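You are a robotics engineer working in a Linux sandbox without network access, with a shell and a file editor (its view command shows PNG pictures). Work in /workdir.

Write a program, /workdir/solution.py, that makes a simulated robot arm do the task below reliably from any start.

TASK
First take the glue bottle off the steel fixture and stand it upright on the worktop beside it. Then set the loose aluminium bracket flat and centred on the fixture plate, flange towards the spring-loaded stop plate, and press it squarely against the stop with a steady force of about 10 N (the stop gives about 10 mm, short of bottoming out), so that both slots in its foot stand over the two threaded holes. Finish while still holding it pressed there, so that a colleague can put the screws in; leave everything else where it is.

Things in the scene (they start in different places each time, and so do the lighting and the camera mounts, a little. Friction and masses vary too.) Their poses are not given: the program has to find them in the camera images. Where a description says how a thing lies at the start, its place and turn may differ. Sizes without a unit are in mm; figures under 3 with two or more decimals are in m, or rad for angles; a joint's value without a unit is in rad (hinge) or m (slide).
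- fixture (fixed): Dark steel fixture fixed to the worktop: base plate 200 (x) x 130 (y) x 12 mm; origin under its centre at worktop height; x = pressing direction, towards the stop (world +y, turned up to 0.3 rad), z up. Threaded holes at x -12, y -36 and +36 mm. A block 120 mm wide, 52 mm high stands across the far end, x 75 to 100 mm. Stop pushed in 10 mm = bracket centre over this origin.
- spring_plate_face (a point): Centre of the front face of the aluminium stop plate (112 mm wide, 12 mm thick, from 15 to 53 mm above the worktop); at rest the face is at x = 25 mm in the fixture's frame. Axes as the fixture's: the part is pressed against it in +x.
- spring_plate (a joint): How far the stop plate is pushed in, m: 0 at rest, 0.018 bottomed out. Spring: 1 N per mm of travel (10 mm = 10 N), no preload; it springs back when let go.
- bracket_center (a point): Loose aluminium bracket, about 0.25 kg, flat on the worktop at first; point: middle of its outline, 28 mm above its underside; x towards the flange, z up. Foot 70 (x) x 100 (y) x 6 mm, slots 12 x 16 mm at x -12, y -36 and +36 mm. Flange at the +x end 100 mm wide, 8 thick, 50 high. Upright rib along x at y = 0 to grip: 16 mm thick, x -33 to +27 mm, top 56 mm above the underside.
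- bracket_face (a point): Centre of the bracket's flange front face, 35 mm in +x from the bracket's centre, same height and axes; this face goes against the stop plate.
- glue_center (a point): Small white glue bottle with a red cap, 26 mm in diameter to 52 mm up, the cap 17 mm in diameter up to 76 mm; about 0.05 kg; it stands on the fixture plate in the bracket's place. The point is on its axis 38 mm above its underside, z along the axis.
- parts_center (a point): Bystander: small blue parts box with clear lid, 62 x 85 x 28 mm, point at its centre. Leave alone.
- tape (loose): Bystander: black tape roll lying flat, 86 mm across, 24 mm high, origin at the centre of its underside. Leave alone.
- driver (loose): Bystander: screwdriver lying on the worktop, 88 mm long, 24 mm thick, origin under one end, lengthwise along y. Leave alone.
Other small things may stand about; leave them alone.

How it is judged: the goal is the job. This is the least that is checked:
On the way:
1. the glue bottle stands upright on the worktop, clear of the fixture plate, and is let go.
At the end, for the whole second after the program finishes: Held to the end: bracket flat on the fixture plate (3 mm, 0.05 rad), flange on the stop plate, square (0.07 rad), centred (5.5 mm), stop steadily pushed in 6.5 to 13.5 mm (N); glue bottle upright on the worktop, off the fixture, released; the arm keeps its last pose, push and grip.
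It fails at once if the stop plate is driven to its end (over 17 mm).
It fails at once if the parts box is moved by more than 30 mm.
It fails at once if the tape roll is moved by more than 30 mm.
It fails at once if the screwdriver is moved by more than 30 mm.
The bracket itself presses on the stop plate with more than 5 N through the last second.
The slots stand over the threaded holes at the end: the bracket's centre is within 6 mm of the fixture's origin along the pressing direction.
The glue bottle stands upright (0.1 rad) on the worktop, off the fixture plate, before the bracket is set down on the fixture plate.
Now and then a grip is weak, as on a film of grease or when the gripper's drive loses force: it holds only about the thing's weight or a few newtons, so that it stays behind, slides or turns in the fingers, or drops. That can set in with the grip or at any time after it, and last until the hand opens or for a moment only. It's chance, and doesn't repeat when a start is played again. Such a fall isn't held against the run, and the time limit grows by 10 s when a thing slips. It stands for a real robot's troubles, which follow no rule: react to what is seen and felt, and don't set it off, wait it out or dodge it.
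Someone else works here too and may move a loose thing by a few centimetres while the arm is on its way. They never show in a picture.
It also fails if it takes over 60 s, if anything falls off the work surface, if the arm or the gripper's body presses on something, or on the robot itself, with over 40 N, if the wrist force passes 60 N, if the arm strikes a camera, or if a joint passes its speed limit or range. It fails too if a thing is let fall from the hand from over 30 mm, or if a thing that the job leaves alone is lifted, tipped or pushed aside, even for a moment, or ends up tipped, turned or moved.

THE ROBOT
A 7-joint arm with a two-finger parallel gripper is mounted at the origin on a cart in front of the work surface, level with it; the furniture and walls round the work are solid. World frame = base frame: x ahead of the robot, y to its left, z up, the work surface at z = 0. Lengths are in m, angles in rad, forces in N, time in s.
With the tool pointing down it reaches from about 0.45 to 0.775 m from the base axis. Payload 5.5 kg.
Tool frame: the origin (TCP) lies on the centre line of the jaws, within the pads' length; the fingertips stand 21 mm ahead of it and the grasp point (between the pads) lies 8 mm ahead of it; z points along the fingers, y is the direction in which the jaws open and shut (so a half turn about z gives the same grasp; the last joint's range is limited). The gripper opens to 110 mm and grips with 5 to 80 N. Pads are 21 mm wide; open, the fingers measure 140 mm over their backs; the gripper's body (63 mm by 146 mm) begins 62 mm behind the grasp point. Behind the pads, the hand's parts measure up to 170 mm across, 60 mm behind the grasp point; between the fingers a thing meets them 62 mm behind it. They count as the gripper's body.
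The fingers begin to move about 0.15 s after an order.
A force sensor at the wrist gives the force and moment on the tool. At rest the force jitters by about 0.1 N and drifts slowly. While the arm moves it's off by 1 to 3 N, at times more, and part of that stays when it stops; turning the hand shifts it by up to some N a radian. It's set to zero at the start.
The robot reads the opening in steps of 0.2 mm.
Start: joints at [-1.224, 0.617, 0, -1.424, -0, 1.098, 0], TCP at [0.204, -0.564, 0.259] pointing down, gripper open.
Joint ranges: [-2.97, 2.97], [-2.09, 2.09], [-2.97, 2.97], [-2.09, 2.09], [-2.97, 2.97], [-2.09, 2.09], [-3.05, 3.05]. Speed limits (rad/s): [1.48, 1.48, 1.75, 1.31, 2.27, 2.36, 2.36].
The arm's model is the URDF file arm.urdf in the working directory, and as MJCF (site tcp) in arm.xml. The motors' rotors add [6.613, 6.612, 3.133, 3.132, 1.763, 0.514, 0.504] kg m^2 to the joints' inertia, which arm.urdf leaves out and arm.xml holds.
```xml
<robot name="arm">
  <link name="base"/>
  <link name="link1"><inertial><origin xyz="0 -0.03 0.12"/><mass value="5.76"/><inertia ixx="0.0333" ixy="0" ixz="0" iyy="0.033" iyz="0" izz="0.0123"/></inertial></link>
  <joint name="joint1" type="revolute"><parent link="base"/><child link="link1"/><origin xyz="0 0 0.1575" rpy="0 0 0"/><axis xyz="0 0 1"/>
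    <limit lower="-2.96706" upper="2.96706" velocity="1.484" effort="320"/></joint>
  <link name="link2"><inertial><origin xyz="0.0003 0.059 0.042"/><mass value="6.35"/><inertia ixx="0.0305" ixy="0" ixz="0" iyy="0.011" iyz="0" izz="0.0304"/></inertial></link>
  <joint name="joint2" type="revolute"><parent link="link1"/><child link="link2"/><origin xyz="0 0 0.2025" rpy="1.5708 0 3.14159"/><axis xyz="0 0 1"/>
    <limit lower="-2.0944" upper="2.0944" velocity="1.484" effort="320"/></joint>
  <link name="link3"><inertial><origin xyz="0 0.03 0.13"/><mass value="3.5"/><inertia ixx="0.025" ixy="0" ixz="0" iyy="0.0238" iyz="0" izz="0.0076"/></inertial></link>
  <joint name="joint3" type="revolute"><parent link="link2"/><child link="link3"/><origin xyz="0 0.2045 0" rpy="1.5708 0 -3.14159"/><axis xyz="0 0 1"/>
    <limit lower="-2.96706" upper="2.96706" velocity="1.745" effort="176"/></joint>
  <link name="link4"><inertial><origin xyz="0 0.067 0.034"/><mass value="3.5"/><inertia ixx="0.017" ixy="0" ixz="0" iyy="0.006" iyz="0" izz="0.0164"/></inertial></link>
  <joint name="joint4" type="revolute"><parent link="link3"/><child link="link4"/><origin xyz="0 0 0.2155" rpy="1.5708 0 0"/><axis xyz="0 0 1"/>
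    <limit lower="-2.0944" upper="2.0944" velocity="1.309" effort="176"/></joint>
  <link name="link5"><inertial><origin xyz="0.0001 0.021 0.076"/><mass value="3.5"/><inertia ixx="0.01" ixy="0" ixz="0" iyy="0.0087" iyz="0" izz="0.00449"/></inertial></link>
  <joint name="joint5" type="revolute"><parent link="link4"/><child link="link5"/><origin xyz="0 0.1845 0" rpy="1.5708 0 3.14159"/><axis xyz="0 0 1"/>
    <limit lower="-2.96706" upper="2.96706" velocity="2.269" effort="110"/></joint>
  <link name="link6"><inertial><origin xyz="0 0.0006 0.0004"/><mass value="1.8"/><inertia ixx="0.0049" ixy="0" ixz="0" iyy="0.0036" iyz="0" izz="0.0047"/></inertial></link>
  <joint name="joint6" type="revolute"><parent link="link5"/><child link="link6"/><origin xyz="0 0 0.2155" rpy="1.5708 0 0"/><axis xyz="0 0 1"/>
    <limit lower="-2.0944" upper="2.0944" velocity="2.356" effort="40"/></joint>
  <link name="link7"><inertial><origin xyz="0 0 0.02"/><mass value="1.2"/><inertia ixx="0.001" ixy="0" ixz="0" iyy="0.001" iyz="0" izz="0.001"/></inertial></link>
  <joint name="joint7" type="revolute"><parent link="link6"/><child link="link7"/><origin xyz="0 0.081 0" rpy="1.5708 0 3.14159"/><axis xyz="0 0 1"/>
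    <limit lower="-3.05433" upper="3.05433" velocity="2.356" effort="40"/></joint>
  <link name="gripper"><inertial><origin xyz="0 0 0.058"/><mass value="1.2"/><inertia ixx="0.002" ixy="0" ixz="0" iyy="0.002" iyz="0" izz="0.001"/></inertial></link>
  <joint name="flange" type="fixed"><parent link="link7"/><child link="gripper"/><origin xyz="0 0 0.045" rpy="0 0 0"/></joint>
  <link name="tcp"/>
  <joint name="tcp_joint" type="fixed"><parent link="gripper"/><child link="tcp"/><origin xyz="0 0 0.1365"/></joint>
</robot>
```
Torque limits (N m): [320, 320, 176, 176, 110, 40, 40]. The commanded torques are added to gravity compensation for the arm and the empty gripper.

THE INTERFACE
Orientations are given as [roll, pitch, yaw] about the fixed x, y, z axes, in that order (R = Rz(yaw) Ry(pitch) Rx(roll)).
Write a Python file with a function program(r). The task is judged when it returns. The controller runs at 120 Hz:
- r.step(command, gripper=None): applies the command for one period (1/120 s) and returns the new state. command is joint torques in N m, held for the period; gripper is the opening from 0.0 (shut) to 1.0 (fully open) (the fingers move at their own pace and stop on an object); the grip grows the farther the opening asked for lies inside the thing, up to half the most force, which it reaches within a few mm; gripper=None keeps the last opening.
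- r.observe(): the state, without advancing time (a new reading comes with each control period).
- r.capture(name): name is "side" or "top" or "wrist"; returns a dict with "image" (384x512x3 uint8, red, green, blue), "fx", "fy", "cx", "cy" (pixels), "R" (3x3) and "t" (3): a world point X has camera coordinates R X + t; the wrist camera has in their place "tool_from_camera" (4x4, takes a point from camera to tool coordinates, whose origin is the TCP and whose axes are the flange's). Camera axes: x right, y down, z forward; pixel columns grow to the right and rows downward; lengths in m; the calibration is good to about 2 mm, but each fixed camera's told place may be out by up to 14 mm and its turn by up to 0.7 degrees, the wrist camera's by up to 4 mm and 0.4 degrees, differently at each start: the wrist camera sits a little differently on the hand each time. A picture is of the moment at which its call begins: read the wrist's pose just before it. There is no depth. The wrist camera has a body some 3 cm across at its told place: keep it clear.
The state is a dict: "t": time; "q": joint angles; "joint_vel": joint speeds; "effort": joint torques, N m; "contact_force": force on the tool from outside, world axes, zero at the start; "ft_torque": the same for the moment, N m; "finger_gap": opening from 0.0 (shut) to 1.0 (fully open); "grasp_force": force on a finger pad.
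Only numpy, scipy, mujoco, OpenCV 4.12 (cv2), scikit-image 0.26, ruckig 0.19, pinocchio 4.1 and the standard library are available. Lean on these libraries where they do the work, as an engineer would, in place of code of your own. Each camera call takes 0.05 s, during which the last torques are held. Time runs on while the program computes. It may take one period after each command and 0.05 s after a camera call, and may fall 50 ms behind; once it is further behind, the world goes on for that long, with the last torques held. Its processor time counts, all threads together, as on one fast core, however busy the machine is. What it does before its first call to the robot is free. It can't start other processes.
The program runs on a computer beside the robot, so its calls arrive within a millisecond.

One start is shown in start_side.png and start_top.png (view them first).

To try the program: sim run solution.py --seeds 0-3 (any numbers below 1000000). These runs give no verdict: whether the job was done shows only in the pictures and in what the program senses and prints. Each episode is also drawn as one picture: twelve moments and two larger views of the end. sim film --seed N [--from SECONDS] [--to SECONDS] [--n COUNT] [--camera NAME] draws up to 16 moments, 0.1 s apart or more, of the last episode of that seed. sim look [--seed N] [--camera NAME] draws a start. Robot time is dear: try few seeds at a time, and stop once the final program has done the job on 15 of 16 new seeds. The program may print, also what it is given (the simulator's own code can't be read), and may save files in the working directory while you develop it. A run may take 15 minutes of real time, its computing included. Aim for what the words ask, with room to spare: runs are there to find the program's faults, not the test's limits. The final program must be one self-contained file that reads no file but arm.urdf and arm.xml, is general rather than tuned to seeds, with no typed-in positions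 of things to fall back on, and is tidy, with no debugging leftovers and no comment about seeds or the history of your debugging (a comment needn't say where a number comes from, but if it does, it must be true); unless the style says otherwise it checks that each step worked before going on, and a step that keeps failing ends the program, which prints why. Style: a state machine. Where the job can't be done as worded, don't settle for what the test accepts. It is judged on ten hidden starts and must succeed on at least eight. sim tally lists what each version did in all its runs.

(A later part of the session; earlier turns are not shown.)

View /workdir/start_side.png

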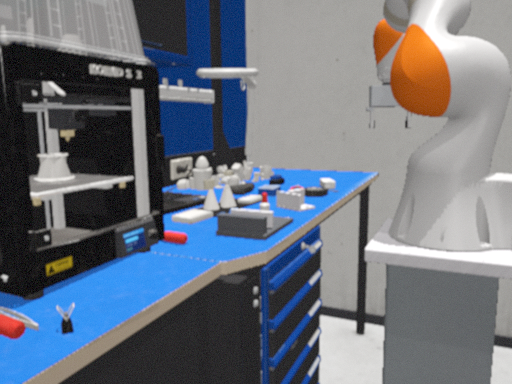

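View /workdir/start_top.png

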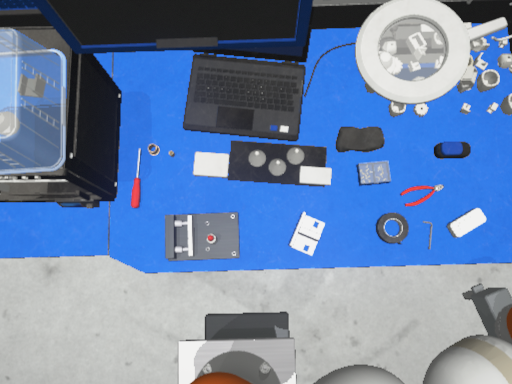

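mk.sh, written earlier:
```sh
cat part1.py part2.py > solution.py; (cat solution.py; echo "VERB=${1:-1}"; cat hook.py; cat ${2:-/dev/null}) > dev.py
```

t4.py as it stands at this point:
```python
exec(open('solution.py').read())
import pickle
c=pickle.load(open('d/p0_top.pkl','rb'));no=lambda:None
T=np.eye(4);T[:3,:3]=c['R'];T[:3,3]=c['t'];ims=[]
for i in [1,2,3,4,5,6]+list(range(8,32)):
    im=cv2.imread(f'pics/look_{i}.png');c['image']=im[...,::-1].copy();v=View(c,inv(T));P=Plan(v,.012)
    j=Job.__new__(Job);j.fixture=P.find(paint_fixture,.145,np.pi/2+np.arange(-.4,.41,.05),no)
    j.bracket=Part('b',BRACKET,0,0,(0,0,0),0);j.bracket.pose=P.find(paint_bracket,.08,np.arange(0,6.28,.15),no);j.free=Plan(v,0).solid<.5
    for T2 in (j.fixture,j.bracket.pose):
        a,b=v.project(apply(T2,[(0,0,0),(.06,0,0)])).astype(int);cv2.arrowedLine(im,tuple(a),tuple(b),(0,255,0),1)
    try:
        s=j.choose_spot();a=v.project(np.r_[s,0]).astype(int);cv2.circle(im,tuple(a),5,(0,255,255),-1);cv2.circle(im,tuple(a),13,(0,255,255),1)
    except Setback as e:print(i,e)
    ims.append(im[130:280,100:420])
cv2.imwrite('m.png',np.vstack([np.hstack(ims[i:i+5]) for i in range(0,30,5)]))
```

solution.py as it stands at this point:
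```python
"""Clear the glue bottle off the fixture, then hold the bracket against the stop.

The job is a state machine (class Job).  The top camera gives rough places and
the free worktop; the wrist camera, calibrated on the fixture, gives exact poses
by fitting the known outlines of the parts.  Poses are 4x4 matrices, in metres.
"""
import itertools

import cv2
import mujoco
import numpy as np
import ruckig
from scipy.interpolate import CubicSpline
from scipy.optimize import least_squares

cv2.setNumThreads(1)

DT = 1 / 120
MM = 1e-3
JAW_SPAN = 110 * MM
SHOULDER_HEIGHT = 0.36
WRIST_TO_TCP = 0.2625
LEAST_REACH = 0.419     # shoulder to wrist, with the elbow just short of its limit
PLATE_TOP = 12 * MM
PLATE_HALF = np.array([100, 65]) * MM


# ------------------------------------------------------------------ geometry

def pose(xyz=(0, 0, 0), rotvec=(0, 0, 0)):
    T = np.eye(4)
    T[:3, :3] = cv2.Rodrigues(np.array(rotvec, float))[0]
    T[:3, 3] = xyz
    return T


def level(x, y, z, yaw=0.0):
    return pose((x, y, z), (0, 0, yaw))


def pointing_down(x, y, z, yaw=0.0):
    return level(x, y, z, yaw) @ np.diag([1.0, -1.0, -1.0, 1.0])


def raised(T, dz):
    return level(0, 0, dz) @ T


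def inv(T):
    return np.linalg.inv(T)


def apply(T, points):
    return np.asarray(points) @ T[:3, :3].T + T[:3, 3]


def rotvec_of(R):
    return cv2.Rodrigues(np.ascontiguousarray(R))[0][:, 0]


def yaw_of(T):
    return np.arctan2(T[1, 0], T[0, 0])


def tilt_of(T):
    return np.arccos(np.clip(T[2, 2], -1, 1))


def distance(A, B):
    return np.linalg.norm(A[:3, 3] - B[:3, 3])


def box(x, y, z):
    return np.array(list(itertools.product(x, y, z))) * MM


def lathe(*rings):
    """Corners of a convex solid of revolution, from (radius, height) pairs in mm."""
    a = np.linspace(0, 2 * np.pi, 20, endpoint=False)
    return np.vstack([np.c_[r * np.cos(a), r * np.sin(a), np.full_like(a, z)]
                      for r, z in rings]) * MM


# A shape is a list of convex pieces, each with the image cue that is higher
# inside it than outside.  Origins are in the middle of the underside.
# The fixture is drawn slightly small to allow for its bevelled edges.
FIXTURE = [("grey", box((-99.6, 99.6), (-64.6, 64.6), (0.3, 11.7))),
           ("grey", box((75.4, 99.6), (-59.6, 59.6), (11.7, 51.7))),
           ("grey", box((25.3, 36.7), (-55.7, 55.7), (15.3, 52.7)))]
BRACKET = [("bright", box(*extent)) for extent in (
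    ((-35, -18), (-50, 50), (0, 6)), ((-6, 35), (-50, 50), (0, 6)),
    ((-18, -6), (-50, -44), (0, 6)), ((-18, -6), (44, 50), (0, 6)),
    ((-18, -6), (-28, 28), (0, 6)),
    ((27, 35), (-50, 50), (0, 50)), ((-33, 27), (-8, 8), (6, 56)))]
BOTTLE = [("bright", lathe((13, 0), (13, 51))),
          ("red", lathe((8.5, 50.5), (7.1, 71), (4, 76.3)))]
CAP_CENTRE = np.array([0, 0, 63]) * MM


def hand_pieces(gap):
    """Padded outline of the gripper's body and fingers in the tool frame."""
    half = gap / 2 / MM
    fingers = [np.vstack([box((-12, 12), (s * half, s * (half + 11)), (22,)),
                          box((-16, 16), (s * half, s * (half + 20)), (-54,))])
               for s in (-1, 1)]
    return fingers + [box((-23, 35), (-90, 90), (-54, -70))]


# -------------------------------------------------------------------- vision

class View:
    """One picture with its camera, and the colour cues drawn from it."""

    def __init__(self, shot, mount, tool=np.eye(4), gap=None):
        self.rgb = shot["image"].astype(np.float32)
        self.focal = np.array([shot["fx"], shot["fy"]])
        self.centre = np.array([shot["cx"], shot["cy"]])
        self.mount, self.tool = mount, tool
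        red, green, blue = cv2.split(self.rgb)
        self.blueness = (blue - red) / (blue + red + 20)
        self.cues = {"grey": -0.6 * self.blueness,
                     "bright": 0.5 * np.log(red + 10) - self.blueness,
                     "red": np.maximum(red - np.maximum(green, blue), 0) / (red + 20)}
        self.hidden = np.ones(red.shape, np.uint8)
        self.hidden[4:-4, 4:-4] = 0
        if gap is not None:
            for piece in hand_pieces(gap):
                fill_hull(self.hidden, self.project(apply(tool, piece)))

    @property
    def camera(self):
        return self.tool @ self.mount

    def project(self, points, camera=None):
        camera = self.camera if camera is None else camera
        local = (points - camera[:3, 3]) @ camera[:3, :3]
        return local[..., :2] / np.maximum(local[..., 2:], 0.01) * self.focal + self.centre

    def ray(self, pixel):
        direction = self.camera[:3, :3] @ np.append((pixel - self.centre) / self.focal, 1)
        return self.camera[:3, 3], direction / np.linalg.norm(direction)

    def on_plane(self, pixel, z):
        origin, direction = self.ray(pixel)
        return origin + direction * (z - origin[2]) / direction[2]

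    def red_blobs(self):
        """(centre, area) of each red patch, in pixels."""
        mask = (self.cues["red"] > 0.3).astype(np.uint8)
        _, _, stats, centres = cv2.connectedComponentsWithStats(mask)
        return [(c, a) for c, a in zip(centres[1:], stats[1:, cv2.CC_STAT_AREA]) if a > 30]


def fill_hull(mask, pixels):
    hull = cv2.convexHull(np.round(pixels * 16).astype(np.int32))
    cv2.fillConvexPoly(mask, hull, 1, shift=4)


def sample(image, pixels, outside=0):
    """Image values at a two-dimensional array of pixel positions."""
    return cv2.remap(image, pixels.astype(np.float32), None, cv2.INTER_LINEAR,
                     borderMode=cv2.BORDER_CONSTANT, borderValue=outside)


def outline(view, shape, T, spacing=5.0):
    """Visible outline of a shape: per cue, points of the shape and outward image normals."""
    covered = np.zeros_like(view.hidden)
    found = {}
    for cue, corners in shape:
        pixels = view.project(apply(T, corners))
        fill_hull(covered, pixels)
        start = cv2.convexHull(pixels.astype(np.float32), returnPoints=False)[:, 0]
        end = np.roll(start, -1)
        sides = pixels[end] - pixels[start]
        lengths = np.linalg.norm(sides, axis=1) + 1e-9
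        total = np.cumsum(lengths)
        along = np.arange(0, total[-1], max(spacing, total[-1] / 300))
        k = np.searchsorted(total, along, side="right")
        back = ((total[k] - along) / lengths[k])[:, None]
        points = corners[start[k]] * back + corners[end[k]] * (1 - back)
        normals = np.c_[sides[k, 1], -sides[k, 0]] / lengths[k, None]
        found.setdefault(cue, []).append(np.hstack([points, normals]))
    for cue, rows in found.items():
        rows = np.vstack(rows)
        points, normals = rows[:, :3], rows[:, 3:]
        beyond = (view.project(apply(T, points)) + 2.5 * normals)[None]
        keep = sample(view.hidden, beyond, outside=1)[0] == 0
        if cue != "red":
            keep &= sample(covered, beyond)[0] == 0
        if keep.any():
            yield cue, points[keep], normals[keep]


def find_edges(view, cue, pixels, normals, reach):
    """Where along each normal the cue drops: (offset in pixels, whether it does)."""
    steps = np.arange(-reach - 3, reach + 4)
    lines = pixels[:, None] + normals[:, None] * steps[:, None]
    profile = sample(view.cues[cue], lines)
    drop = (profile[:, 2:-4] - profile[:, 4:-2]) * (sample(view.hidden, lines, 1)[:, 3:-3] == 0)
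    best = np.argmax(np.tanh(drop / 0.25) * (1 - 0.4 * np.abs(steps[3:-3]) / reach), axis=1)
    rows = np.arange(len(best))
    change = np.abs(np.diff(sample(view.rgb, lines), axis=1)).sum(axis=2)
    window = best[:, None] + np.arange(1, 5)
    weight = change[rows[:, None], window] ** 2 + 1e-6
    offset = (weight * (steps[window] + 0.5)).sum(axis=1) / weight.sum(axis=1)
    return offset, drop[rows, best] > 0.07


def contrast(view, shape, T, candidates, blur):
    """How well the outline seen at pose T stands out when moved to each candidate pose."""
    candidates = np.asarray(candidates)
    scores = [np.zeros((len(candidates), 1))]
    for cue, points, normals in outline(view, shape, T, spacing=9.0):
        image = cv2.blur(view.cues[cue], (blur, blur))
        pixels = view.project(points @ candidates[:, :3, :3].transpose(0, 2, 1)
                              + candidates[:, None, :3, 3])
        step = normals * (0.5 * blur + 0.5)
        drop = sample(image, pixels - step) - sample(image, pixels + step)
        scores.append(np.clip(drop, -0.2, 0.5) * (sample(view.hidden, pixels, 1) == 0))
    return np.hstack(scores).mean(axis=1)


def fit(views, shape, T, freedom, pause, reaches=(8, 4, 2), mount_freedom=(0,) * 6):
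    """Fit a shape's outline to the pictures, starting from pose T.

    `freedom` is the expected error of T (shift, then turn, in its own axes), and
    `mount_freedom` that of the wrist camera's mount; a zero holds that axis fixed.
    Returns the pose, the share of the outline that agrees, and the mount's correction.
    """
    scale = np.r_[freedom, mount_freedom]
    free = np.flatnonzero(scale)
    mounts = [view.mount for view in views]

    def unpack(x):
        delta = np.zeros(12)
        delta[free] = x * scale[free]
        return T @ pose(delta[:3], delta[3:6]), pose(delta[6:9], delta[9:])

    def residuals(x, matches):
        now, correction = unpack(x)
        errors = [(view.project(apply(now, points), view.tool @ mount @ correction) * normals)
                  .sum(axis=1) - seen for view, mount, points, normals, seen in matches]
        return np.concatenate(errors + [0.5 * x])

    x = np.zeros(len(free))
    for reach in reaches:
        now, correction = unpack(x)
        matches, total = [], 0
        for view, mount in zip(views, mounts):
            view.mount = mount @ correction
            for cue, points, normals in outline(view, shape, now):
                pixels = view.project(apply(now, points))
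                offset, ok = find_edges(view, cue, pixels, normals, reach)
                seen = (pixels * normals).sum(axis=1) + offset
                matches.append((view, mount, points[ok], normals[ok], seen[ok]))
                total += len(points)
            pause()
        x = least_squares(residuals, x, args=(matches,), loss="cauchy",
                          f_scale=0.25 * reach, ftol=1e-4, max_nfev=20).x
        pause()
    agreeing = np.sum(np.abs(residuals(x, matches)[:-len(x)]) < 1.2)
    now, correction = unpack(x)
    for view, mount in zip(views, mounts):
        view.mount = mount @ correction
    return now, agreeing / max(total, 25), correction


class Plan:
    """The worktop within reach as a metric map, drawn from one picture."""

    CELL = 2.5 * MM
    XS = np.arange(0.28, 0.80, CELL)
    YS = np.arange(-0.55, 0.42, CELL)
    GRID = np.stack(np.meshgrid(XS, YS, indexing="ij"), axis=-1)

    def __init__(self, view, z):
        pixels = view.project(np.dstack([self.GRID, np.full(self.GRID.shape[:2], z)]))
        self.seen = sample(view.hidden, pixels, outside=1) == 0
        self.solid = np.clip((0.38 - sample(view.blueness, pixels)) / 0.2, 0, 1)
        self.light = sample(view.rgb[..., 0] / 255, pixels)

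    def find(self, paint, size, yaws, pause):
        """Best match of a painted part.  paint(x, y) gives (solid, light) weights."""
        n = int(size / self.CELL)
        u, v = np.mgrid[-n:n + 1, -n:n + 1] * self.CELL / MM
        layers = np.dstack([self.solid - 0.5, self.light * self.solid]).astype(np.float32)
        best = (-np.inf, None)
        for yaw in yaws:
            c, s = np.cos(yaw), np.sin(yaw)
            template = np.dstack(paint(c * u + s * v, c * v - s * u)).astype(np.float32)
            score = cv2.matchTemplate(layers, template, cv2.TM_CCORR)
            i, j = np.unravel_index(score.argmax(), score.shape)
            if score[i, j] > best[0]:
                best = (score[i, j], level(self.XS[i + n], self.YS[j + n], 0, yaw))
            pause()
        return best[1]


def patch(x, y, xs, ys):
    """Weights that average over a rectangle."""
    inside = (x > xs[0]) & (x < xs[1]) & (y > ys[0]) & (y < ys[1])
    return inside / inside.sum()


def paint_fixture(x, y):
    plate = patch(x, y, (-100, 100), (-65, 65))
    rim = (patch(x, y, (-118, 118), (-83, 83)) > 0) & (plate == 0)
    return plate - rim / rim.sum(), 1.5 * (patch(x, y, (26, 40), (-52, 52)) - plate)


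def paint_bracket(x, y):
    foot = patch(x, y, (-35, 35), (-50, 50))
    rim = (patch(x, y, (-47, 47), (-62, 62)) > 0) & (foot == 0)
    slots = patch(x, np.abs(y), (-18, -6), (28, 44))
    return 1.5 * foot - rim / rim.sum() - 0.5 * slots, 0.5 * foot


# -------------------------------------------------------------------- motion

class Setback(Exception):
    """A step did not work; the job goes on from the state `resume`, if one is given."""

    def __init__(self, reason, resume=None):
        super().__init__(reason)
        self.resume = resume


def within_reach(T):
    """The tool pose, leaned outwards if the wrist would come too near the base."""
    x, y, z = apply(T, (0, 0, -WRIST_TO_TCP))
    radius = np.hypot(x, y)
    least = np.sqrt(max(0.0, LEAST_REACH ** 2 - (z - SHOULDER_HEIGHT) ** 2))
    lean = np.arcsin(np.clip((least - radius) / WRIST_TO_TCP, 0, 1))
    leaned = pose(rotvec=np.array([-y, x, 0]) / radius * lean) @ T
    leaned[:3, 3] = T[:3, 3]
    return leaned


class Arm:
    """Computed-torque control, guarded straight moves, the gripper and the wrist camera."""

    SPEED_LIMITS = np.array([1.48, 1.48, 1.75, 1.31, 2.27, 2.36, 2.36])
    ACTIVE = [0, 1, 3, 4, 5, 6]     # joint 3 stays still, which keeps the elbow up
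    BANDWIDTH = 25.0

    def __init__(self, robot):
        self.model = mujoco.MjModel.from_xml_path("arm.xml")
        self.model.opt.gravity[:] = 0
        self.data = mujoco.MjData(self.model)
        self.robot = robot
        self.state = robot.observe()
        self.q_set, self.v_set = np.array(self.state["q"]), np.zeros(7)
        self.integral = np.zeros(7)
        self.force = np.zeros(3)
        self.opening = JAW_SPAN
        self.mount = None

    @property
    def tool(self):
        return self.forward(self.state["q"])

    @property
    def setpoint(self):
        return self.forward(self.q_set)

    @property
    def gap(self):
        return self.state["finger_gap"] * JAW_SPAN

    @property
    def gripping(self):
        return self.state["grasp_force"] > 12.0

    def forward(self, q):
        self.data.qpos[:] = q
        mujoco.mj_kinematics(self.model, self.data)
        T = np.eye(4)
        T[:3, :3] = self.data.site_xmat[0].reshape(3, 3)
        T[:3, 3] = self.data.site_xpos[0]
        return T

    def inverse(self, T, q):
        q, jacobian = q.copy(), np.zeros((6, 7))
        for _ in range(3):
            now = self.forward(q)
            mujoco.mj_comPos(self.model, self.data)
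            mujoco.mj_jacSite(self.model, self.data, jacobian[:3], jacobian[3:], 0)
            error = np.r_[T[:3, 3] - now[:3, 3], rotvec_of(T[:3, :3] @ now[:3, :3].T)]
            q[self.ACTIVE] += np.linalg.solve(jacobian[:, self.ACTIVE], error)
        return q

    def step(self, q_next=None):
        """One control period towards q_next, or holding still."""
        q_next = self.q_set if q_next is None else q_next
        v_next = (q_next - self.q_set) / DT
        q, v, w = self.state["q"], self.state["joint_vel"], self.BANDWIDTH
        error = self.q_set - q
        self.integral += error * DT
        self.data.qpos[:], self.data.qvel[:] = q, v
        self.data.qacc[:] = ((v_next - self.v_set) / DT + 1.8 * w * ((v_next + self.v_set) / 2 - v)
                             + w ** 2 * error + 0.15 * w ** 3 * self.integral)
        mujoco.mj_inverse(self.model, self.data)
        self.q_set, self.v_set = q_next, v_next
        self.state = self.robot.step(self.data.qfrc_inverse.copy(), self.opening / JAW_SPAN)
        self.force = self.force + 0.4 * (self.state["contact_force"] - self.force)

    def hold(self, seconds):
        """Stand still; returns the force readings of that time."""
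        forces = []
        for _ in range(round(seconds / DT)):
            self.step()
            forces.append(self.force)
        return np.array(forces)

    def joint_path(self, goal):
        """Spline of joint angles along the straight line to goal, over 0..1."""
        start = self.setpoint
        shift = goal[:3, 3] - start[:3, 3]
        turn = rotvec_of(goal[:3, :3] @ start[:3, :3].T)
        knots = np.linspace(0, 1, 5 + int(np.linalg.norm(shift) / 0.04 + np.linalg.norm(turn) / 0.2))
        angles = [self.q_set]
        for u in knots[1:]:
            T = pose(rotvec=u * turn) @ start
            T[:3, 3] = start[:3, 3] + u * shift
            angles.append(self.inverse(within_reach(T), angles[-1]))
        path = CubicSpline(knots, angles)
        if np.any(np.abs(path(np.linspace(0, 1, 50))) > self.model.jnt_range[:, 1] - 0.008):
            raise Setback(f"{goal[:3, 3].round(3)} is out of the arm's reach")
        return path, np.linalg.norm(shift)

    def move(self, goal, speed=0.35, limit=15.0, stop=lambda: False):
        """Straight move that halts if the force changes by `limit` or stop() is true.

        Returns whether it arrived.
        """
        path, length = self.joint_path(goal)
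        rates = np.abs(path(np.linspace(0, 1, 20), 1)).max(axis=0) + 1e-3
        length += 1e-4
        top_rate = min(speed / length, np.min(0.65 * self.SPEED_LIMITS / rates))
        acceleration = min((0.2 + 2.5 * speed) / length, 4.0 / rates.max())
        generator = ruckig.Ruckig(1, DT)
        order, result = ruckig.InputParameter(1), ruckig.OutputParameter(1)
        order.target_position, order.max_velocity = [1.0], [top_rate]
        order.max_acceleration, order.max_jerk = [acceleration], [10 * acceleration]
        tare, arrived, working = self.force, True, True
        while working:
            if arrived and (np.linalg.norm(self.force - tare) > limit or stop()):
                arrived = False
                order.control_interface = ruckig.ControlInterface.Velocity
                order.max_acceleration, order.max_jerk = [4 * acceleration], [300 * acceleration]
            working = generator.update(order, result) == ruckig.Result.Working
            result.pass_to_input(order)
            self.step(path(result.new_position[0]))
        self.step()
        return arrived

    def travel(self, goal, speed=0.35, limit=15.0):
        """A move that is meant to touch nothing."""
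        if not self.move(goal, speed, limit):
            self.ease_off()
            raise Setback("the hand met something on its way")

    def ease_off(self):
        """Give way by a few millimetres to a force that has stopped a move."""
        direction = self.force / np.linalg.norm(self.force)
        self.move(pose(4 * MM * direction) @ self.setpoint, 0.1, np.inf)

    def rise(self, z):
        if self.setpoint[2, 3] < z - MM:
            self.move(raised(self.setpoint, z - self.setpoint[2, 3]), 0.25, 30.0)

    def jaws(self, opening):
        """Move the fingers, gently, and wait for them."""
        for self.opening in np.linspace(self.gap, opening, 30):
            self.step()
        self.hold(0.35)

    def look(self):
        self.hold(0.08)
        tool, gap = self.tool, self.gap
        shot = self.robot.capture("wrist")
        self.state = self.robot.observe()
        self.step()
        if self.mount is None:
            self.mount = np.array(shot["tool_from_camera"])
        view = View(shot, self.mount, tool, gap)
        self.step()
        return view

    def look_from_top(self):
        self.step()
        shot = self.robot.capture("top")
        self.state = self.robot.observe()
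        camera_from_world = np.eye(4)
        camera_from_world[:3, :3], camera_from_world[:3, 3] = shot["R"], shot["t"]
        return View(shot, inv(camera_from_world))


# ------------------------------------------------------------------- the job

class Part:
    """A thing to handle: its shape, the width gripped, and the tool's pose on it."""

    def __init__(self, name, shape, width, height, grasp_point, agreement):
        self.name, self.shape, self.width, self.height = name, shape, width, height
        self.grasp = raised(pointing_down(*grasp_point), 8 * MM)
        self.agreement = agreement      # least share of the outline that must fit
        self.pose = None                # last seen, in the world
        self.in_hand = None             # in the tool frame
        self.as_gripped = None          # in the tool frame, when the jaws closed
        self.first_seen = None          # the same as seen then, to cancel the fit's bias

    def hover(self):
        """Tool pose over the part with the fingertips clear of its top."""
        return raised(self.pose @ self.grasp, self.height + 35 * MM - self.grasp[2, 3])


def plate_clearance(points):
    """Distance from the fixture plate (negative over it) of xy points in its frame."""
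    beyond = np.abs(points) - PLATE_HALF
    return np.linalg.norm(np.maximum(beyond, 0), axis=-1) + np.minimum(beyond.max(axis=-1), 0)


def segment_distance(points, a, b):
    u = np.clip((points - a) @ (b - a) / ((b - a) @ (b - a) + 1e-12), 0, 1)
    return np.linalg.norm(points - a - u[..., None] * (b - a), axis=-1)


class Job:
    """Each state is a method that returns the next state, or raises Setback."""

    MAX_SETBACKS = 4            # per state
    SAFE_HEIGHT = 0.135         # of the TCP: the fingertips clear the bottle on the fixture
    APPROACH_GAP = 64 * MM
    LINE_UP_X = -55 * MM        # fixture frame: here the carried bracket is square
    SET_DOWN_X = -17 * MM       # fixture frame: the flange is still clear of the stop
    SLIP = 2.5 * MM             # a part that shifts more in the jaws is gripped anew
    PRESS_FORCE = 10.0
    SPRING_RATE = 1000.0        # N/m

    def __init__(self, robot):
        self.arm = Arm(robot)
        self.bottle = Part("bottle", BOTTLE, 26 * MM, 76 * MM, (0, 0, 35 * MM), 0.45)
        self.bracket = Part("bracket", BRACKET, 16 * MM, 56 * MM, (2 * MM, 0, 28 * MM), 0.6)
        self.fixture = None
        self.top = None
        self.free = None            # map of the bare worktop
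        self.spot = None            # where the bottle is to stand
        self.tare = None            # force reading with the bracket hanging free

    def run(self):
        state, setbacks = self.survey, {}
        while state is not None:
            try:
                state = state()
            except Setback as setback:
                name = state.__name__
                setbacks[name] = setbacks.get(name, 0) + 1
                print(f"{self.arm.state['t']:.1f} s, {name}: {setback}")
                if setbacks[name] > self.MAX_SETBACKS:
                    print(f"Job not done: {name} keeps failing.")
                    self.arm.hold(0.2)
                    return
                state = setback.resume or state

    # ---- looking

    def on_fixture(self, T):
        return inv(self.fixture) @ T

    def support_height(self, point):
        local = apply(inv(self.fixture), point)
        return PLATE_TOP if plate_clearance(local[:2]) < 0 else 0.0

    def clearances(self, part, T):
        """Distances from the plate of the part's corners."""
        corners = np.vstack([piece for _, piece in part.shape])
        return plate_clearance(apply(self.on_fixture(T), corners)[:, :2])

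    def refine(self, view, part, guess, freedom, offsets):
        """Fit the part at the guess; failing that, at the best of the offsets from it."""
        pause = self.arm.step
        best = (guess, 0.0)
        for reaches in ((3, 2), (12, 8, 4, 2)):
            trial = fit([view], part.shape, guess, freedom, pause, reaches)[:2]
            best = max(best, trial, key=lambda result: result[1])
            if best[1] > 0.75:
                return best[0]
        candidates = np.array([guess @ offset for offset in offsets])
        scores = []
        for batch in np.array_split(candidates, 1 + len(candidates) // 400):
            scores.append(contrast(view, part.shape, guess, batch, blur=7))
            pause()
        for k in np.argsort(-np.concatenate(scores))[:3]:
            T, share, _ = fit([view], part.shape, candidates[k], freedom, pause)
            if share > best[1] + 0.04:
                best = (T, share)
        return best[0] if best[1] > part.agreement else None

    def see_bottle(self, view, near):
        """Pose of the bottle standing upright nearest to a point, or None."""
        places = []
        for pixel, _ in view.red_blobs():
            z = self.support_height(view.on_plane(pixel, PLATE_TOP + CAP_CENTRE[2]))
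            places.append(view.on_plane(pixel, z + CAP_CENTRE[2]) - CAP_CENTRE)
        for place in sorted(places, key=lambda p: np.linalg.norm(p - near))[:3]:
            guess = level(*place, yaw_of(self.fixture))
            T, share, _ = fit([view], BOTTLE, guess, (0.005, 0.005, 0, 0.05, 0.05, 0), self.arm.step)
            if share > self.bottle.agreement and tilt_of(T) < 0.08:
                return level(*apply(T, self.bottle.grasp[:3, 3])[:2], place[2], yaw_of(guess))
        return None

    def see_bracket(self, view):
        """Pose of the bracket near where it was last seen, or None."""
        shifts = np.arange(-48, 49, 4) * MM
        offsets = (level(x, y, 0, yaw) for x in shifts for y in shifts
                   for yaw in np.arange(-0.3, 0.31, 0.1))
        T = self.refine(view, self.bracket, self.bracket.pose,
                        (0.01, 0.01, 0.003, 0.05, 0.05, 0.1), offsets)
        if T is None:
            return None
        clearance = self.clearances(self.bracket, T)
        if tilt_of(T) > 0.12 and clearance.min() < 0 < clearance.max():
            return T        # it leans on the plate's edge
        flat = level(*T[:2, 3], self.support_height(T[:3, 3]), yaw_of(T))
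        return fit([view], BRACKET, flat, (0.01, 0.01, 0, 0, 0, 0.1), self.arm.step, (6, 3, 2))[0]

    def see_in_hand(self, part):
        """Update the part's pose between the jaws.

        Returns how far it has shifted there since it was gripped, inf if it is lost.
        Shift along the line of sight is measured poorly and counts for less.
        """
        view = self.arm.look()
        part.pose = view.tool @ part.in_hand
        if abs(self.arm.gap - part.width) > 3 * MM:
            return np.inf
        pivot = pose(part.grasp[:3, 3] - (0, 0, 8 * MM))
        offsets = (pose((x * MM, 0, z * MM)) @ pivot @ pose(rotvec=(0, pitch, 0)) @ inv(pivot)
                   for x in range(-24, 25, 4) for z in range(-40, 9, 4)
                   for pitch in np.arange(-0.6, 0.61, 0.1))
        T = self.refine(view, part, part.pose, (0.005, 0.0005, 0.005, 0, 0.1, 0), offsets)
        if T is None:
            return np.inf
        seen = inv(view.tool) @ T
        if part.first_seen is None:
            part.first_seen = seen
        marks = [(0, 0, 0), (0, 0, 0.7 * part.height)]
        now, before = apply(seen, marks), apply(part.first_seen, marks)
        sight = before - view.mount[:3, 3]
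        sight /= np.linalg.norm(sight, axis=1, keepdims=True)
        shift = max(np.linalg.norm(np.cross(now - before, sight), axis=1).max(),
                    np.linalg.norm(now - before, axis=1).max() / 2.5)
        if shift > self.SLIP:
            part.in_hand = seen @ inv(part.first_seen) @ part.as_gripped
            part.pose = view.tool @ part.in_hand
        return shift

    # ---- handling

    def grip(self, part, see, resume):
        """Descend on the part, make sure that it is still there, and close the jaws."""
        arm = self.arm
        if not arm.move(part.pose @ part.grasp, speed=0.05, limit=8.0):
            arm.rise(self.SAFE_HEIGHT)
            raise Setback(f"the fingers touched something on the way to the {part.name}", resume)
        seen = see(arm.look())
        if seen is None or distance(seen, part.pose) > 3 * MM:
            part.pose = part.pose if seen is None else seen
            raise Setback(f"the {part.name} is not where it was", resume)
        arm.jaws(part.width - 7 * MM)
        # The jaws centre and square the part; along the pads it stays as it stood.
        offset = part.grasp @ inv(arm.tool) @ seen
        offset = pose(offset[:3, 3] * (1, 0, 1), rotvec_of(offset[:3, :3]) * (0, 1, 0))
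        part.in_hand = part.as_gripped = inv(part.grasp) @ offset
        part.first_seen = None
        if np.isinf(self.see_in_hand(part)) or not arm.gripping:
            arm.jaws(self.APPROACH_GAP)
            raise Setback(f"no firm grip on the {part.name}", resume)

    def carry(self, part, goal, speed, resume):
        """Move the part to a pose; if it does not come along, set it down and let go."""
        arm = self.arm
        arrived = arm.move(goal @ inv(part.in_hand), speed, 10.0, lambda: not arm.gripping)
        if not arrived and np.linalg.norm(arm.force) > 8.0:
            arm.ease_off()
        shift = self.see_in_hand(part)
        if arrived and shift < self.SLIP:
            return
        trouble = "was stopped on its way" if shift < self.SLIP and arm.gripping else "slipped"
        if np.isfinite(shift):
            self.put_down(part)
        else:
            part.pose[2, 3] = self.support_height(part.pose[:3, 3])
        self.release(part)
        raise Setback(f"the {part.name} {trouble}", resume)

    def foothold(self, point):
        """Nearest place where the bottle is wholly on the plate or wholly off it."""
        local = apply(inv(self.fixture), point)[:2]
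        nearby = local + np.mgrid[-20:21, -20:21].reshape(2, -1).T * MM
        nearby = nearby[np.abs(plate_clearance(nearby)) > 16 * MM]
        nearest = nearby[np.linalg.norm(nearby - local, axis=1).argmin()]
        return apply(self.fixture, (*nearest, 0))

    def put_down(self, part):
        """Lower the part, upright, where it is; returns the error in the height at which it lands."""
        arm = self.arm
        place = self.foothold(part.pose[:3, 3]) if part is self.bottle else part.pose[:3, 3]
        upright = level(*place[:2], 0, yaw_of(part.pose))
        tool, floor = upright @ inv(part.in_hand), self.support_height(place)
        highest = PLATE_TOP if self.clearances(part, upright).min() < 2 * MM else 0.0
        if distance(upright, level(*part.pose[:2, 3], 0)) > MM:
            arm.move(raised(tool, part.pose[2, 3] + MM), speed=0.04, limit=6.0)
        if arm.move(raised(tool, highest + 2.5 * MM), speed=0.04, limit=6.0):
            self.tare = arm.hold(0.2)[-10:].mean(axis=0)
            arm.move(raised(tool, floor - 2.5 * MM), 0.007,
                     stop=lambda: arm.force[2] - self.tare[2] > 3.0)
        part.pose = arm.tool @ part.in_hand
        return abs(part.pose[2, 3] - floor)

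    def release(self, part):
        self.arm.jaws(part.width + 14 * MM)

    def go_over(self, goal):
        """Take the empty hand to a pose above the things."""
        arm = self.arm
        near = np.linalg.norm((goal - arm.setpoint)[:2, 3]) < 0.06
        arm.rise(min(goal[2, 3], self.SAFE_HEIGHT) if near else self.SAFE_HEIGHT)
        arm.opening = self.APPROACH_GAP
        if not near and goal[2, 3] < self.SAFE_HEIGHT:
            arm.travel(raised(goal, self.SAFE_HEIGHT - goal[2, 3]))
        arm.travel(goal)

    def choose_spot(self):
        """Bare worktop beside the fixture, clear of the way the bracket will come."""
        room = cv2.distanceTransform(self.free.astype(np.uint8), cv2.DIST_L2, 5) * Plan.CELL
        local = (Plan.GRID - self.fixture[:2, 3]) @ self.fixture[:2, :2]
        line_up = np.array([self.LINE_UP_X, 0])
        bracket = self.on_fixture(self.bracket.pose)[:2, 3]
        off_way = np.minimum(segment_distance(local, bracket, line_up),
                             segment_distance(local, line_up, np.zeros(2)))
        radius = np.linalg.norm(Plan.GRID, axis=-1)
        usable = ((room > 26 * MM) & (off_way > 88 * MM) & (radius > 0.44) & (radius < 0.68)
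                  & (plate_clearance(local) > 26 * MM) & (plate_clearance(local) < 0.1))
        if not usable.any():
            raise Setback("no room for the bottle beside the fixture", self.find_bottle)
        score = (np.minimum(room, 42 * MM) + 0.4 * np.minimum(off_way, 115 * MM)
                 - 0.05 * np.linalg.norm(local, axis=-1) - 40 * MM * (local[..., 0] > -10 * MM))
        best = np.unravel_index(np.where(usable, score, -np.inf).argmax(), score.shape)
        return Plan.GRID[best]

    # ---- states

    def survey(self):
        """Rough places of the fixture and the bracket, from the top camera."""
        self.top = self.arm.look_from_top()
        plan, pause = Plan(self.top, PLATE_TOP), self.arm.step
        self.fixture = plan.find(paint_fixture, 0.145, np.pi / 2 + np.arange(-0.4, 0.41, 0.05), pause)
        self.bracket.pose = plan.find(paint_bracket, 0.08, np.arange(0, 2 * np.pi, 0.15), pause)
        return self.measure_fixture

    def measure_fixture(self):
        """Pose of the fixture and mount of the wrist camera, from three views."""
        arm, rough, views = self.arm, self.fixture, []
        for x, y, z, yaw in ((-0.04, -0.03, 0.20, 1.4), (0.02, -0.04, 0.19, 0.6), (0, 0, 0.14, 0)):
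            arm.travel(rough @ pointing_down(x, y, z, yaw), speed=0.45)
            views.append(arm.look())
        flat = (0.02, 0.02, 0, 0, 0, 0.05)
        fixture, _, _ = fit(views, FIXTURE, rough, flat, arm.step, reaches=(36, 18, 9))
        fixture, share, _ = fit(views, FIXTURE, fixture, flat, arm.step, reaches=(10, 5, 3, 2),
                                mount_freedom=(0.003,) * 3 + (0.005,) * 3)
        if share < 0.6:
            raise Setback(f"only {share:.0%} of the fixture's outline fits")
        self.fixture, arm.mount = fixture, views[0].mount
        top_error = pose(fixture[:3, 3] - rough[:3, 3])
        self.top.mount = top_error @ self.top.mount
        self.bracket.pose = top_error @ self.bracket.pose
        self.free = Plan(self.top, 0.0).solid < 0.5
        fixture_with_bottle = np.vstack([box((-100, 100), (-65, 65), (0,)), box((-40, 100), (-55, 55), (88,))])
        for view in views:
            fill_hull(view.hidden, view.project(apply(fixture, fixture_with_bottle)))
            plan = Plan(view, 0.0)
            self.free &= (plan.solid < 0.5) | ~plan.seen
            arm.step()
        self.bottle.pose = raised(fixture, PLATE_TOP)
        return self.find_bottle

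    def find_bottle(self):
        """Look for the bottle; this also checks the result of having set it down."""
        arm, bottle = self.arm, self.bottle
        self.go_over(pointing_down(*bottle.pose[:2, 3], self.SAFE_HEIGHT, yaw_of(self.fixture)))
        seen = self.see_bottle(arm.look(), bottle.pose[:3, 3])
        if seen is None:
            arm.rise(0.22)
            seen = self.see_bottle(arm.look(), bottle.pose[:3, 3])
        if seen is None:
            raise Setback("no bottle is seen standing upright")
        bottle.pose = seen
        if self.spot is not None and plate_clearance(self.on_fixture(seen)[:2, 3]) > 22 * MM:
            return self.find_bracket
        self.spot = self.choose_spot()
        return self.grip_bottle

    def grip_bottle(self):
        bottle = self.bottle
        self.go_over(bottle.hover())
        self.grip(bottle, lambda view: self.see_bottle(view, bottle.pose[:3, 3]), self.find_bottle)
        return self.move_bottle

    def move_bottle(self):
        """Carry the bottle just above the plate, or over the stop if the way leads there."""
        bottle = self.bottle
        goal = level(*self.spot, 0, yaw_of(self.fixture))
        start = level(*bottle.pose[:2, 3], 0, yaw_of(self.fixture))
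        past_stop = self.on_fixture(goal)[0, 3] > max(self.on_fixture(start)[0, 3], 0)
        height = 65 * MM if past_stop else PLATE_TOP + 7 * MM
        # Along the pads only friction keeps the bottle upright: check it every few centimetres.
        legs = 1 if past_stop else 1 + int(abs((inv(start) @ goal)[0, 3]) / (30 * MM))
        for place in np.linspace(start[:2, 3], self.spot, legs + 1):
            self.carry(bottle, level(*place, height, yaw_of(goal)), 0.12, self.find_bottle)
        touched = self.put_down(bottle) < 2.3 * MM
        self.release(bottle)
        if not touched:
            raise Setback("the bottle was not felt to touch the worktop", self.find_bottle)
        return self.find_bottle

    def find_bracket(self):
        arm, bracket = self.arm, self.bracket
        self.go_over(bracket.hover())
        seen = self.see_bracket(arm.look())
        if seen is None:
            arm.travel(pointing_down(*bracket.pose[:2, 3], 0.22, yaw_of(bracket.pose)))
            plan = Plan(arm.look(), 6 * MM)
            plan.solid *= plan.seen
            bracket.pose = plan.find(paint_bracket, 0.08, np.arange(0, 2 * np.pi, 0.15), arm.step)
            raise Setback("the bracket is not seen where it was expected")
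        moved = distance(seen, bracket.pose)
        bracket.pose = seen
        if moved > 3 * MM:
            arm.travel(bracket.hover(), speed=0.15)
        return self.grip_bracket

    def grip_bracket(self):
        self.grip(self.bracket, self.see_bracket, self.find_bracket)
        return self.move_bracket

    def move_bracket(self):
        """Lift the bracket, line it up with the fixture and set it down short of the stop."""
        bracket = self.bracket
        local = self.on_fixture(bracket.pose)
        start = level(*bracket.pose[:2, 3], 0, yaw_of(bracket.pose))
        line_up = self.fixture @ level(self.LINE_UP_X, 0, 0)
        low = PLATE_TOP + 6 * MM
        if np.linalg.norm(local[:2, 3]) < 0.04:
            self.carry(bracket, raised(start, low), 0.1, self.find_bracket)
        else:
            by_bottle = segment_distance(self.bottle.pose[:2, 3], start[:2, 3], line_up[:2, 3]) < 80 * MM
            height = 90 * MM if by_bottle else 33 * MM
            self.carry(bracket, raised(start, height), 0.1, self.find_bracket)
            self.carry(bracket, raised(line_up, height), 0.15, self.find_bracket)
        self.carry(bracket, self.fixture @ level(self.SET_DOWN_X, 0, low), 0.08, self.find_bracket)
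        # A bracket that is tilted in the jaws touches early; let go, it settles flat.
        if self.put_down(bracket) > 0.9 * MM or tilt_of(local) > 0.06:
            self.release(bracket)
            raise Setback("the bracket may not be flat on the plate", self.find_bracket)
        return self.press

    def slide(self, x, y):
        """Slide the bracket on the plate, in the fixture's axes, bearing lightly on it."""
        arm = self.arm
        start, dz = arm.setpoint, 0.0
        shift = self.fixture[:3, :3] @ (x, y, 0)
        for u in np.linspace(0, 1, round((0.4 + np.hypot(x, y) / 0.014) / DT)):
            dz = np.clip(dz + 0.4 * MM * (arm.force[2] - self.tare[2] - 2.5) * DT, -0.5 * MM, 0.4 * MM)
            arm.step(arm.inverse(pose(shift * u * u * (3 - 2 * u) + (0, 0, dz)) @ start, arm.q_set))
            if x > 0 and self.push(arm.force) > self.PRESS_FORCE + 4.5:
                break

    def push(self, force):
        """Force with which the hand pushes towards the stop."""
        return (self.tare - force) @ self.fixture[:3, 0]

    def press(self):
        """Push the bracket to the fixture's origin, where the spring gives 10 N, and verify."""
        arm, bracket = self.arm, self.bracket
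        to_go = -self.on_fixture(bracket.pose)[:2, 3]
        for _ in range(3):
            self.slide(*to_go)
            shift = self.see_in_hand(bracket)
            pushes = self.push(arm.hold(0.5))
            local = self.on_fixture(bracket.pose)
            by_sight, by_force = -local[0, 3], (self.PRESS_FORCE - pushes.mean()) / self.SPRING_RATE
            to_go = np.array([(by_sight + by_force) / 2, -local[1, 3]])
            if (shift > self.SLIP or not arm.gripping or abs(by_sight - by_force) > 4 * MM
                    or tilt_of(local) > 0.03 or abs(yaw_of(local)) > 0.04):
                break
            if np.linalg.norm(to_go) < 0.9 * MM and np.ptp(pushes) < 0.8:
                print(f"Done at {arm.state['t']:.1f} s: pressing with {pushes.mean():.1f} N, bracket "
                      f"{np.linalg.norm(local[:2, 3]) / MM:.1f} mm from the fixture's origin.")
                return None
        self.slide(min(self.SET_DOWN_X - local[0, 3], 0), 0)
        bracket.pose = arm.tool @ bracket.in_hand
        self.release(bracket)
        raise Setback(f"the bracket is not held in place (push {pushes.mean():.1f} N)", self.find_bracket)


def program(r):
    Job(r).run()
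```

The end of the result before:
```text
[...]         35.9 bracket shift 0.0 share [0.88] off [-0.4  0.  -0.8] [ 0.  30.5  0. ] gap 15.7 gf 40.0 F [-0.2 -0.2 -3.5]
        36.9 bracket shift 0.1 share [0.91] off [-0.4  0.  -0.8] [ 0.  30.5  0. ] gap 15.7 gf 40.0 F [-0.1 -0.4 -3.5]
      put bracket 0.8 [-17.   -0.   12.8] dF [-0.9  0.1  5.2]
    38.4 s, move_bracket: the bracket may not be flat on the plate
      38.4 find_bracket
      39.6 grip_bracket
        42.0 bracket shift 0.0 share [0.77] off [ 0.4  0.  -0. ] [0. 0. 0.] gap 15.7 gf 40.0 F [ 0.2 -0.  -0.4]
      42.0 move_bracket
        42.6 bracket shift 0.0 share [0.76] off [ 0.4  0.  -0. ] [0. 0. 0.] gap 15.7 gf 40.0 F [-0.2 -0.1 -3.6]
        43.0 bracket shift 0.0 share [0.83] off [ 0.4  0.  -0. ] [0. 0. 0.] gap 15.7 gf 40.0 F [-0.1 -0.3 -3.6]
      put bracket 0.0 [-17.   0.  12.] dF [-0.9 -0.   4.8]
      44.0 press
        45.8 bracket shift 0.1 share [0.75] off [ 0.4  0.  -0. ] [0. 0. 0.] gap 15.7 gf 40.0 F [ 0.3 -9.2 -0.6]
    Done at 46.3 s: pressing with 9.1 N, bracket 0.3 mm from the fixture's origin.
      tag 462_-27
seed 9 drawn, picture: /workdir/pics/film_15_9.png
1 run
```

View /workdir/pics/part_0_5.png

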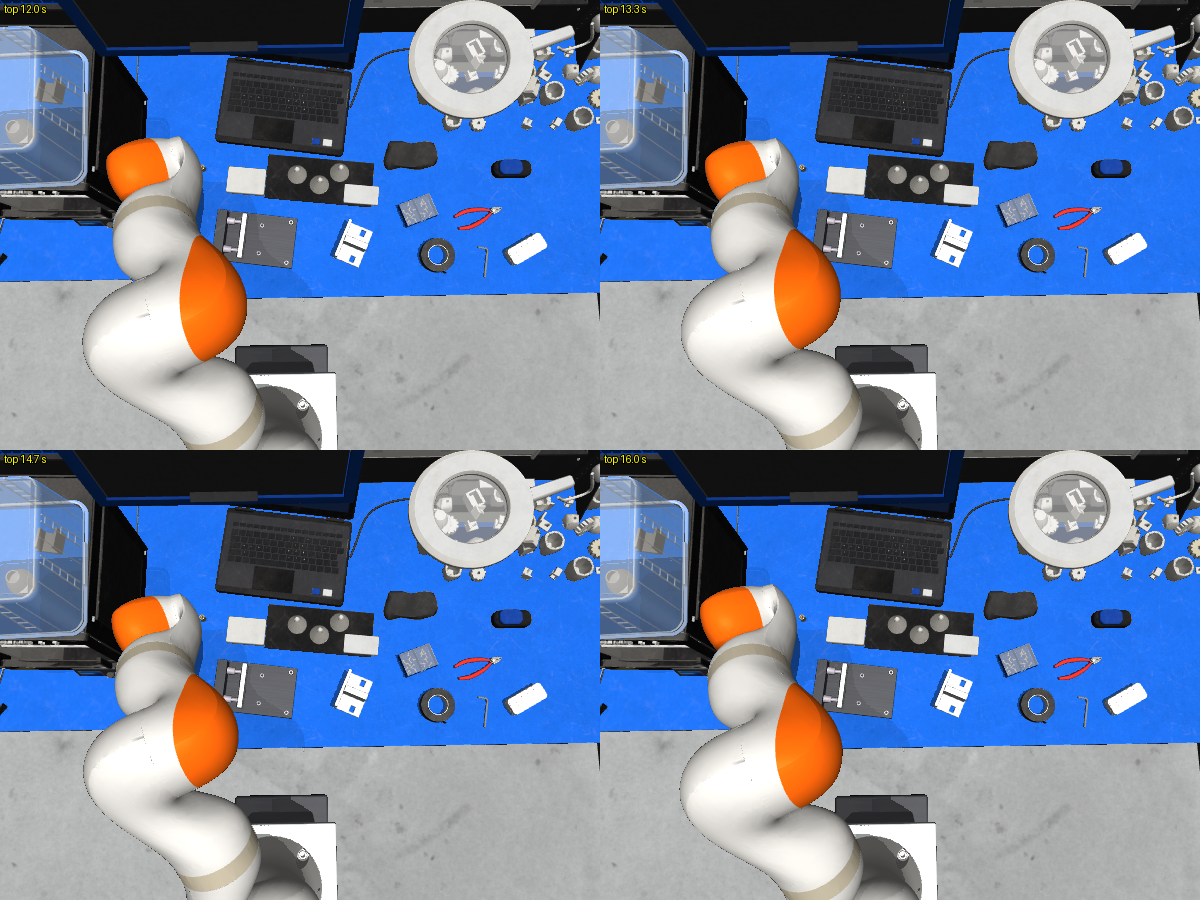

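```bash
cd /workdir; python - <<'E'
def rep(a,b):
    global s
    assert a in s,a
    s=s.replace(a,b)
s=open('part2.py').read()
a=s.index("    def choose_spot");b=s.index("    # ---- states")
s=s[:a]+'''    def choose_spot(self):
        """Bare worktop beside the fixture for the bottle, and the height to carry it there.

        Preferred are near spots with room for the fingers, a way there that is clear
        at low height, and a good distance from the way the bracket will come.
        """
        def in_fixture(points):
            return (points - self.fixture[:2, 3]) @ self.fixture[:2, :2]

        clearance = plate_clearance(in_fixture(Plan.GRID))
        passable = (self.free | (clearance < 14 * MM)).astype(np.uint8)
        room = cv2.distanceTransform(passable, cv2.DIST_L2, 5) * Plan.CELL
        radius = np.linalg.norm(Plan.GRID, axis=-1)
        usable = ((room > 26 * MM) & (clearance > 27 * MM) & (clearance < 0.1)
                  & (radius > 0.43) & (radius < 0.68) & (Plan.GRID[..., 1] < self.LEFT_BOUND))
        if not usable.any():
            raise Setback("no room for the bottle beside the fixture")
        spots, start = Plan.GRID[usable], self.bottle.pose[:2, 3]
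        local = in_fixture(spots)
        way = np.linspace(start, spots, 12) - Plan.GRID[0, 0]
        i, j = np.moveaxis(np.round(way / Plan.CELL).astype(int), -1, 0)
        high = (room[i, j].min(axis=0) < 24 * MM) | (local[:, 0] > max(in_fixture(start)[0], -5 * MM))
        off_way = segment_distance(local, in_fixture(self.bracket.pose[:2, 3]),
                                   np.array([self.LINE_UP_X, 0]))
        score = (np.minimum(np.minimum(room, clearance + 6 * MM)[usable], 42 * MM)
                 + 0.4 * np.minimum(off_way, 110 * MM) - 0.1 * np.linalg.norm(local, axis=1)
                 - 40 * MM * high - 25 * MM * (off_way < 85 * MM))
        self.arm.step()
        best = score.argmax()
        return spots[best], 65 * MM if high[best] else PLATE_TOP + 7 * MM

'''+s[b:]
rep("self.spot = self.choose_spot()","self.spot, self.carry_height = self.choose_spot()")
rep("        self.tare = None   ","        self.carry_height = None    # of the bottle's underside on its way there\n        self.tare = None   ")
rep("    APPROACH_GAP","    LEFT_BOUND = 0.19           # world y for setting down: keeps the wrist off the 3D printer\n    APPROACH_GAP")
a=s.index("    def move_bottle");b=s.index("        touched = ")
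s=s[:a]+'''    def move_bottle(self):
        """Lift the bottle, carry it to its spot, stand it there and let go."""
        bottle, yaw = self.bottle, yaw_of(self.fixture)
        start = bottle.pose[:2, 3].copy()
        # Along the pads only friction keeps the bottle upright: check it every few centimetres.
        legs = 1 + int(abs((self.spot - start) @ self.fixture[:2, 0]) / (35 * MM))
        for place in np.linspace(start, self.spot, legs + 1):
            self.carry(bottle, level(*place, self.carry_height, yaw), 0.12, self.find_bottle)
'''+s[b:]
rep('''        fixture_with_bottle = np.vstack([box((-100, 100), (-65, 65), (0,)), box((-40, 100), (-55, 55), (88,))])
''','''        fixture_with_bottle = np.vstack([box((-100, 100), (-65, 65), (0,)),
                                         box((-40, 100), (-55, 55), (88,))])
''')
open('part2.py','w').write(s)
s=open('t4.py').read()
rep("    try:\n        s=j.choose_spot()","    j.bottle=Part('b',BRACKET,0,0,(0,0,0),0);j.bottle.pose=j.fixture@level(-.01,0,0);j.arm=type('A',(),{'step':staticmethod(no)})\n    try:\n        s,h=j.choose_spot()")
rep("5,(0,255,255),-1","5,(0,255,255) if h<.03 else (0,0,255),-1")
open('t4.py','w').write(s)
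E
sh mk.sh; OMP_NUM_THREADS=1 python t4.py
```

View /workdir/m.png

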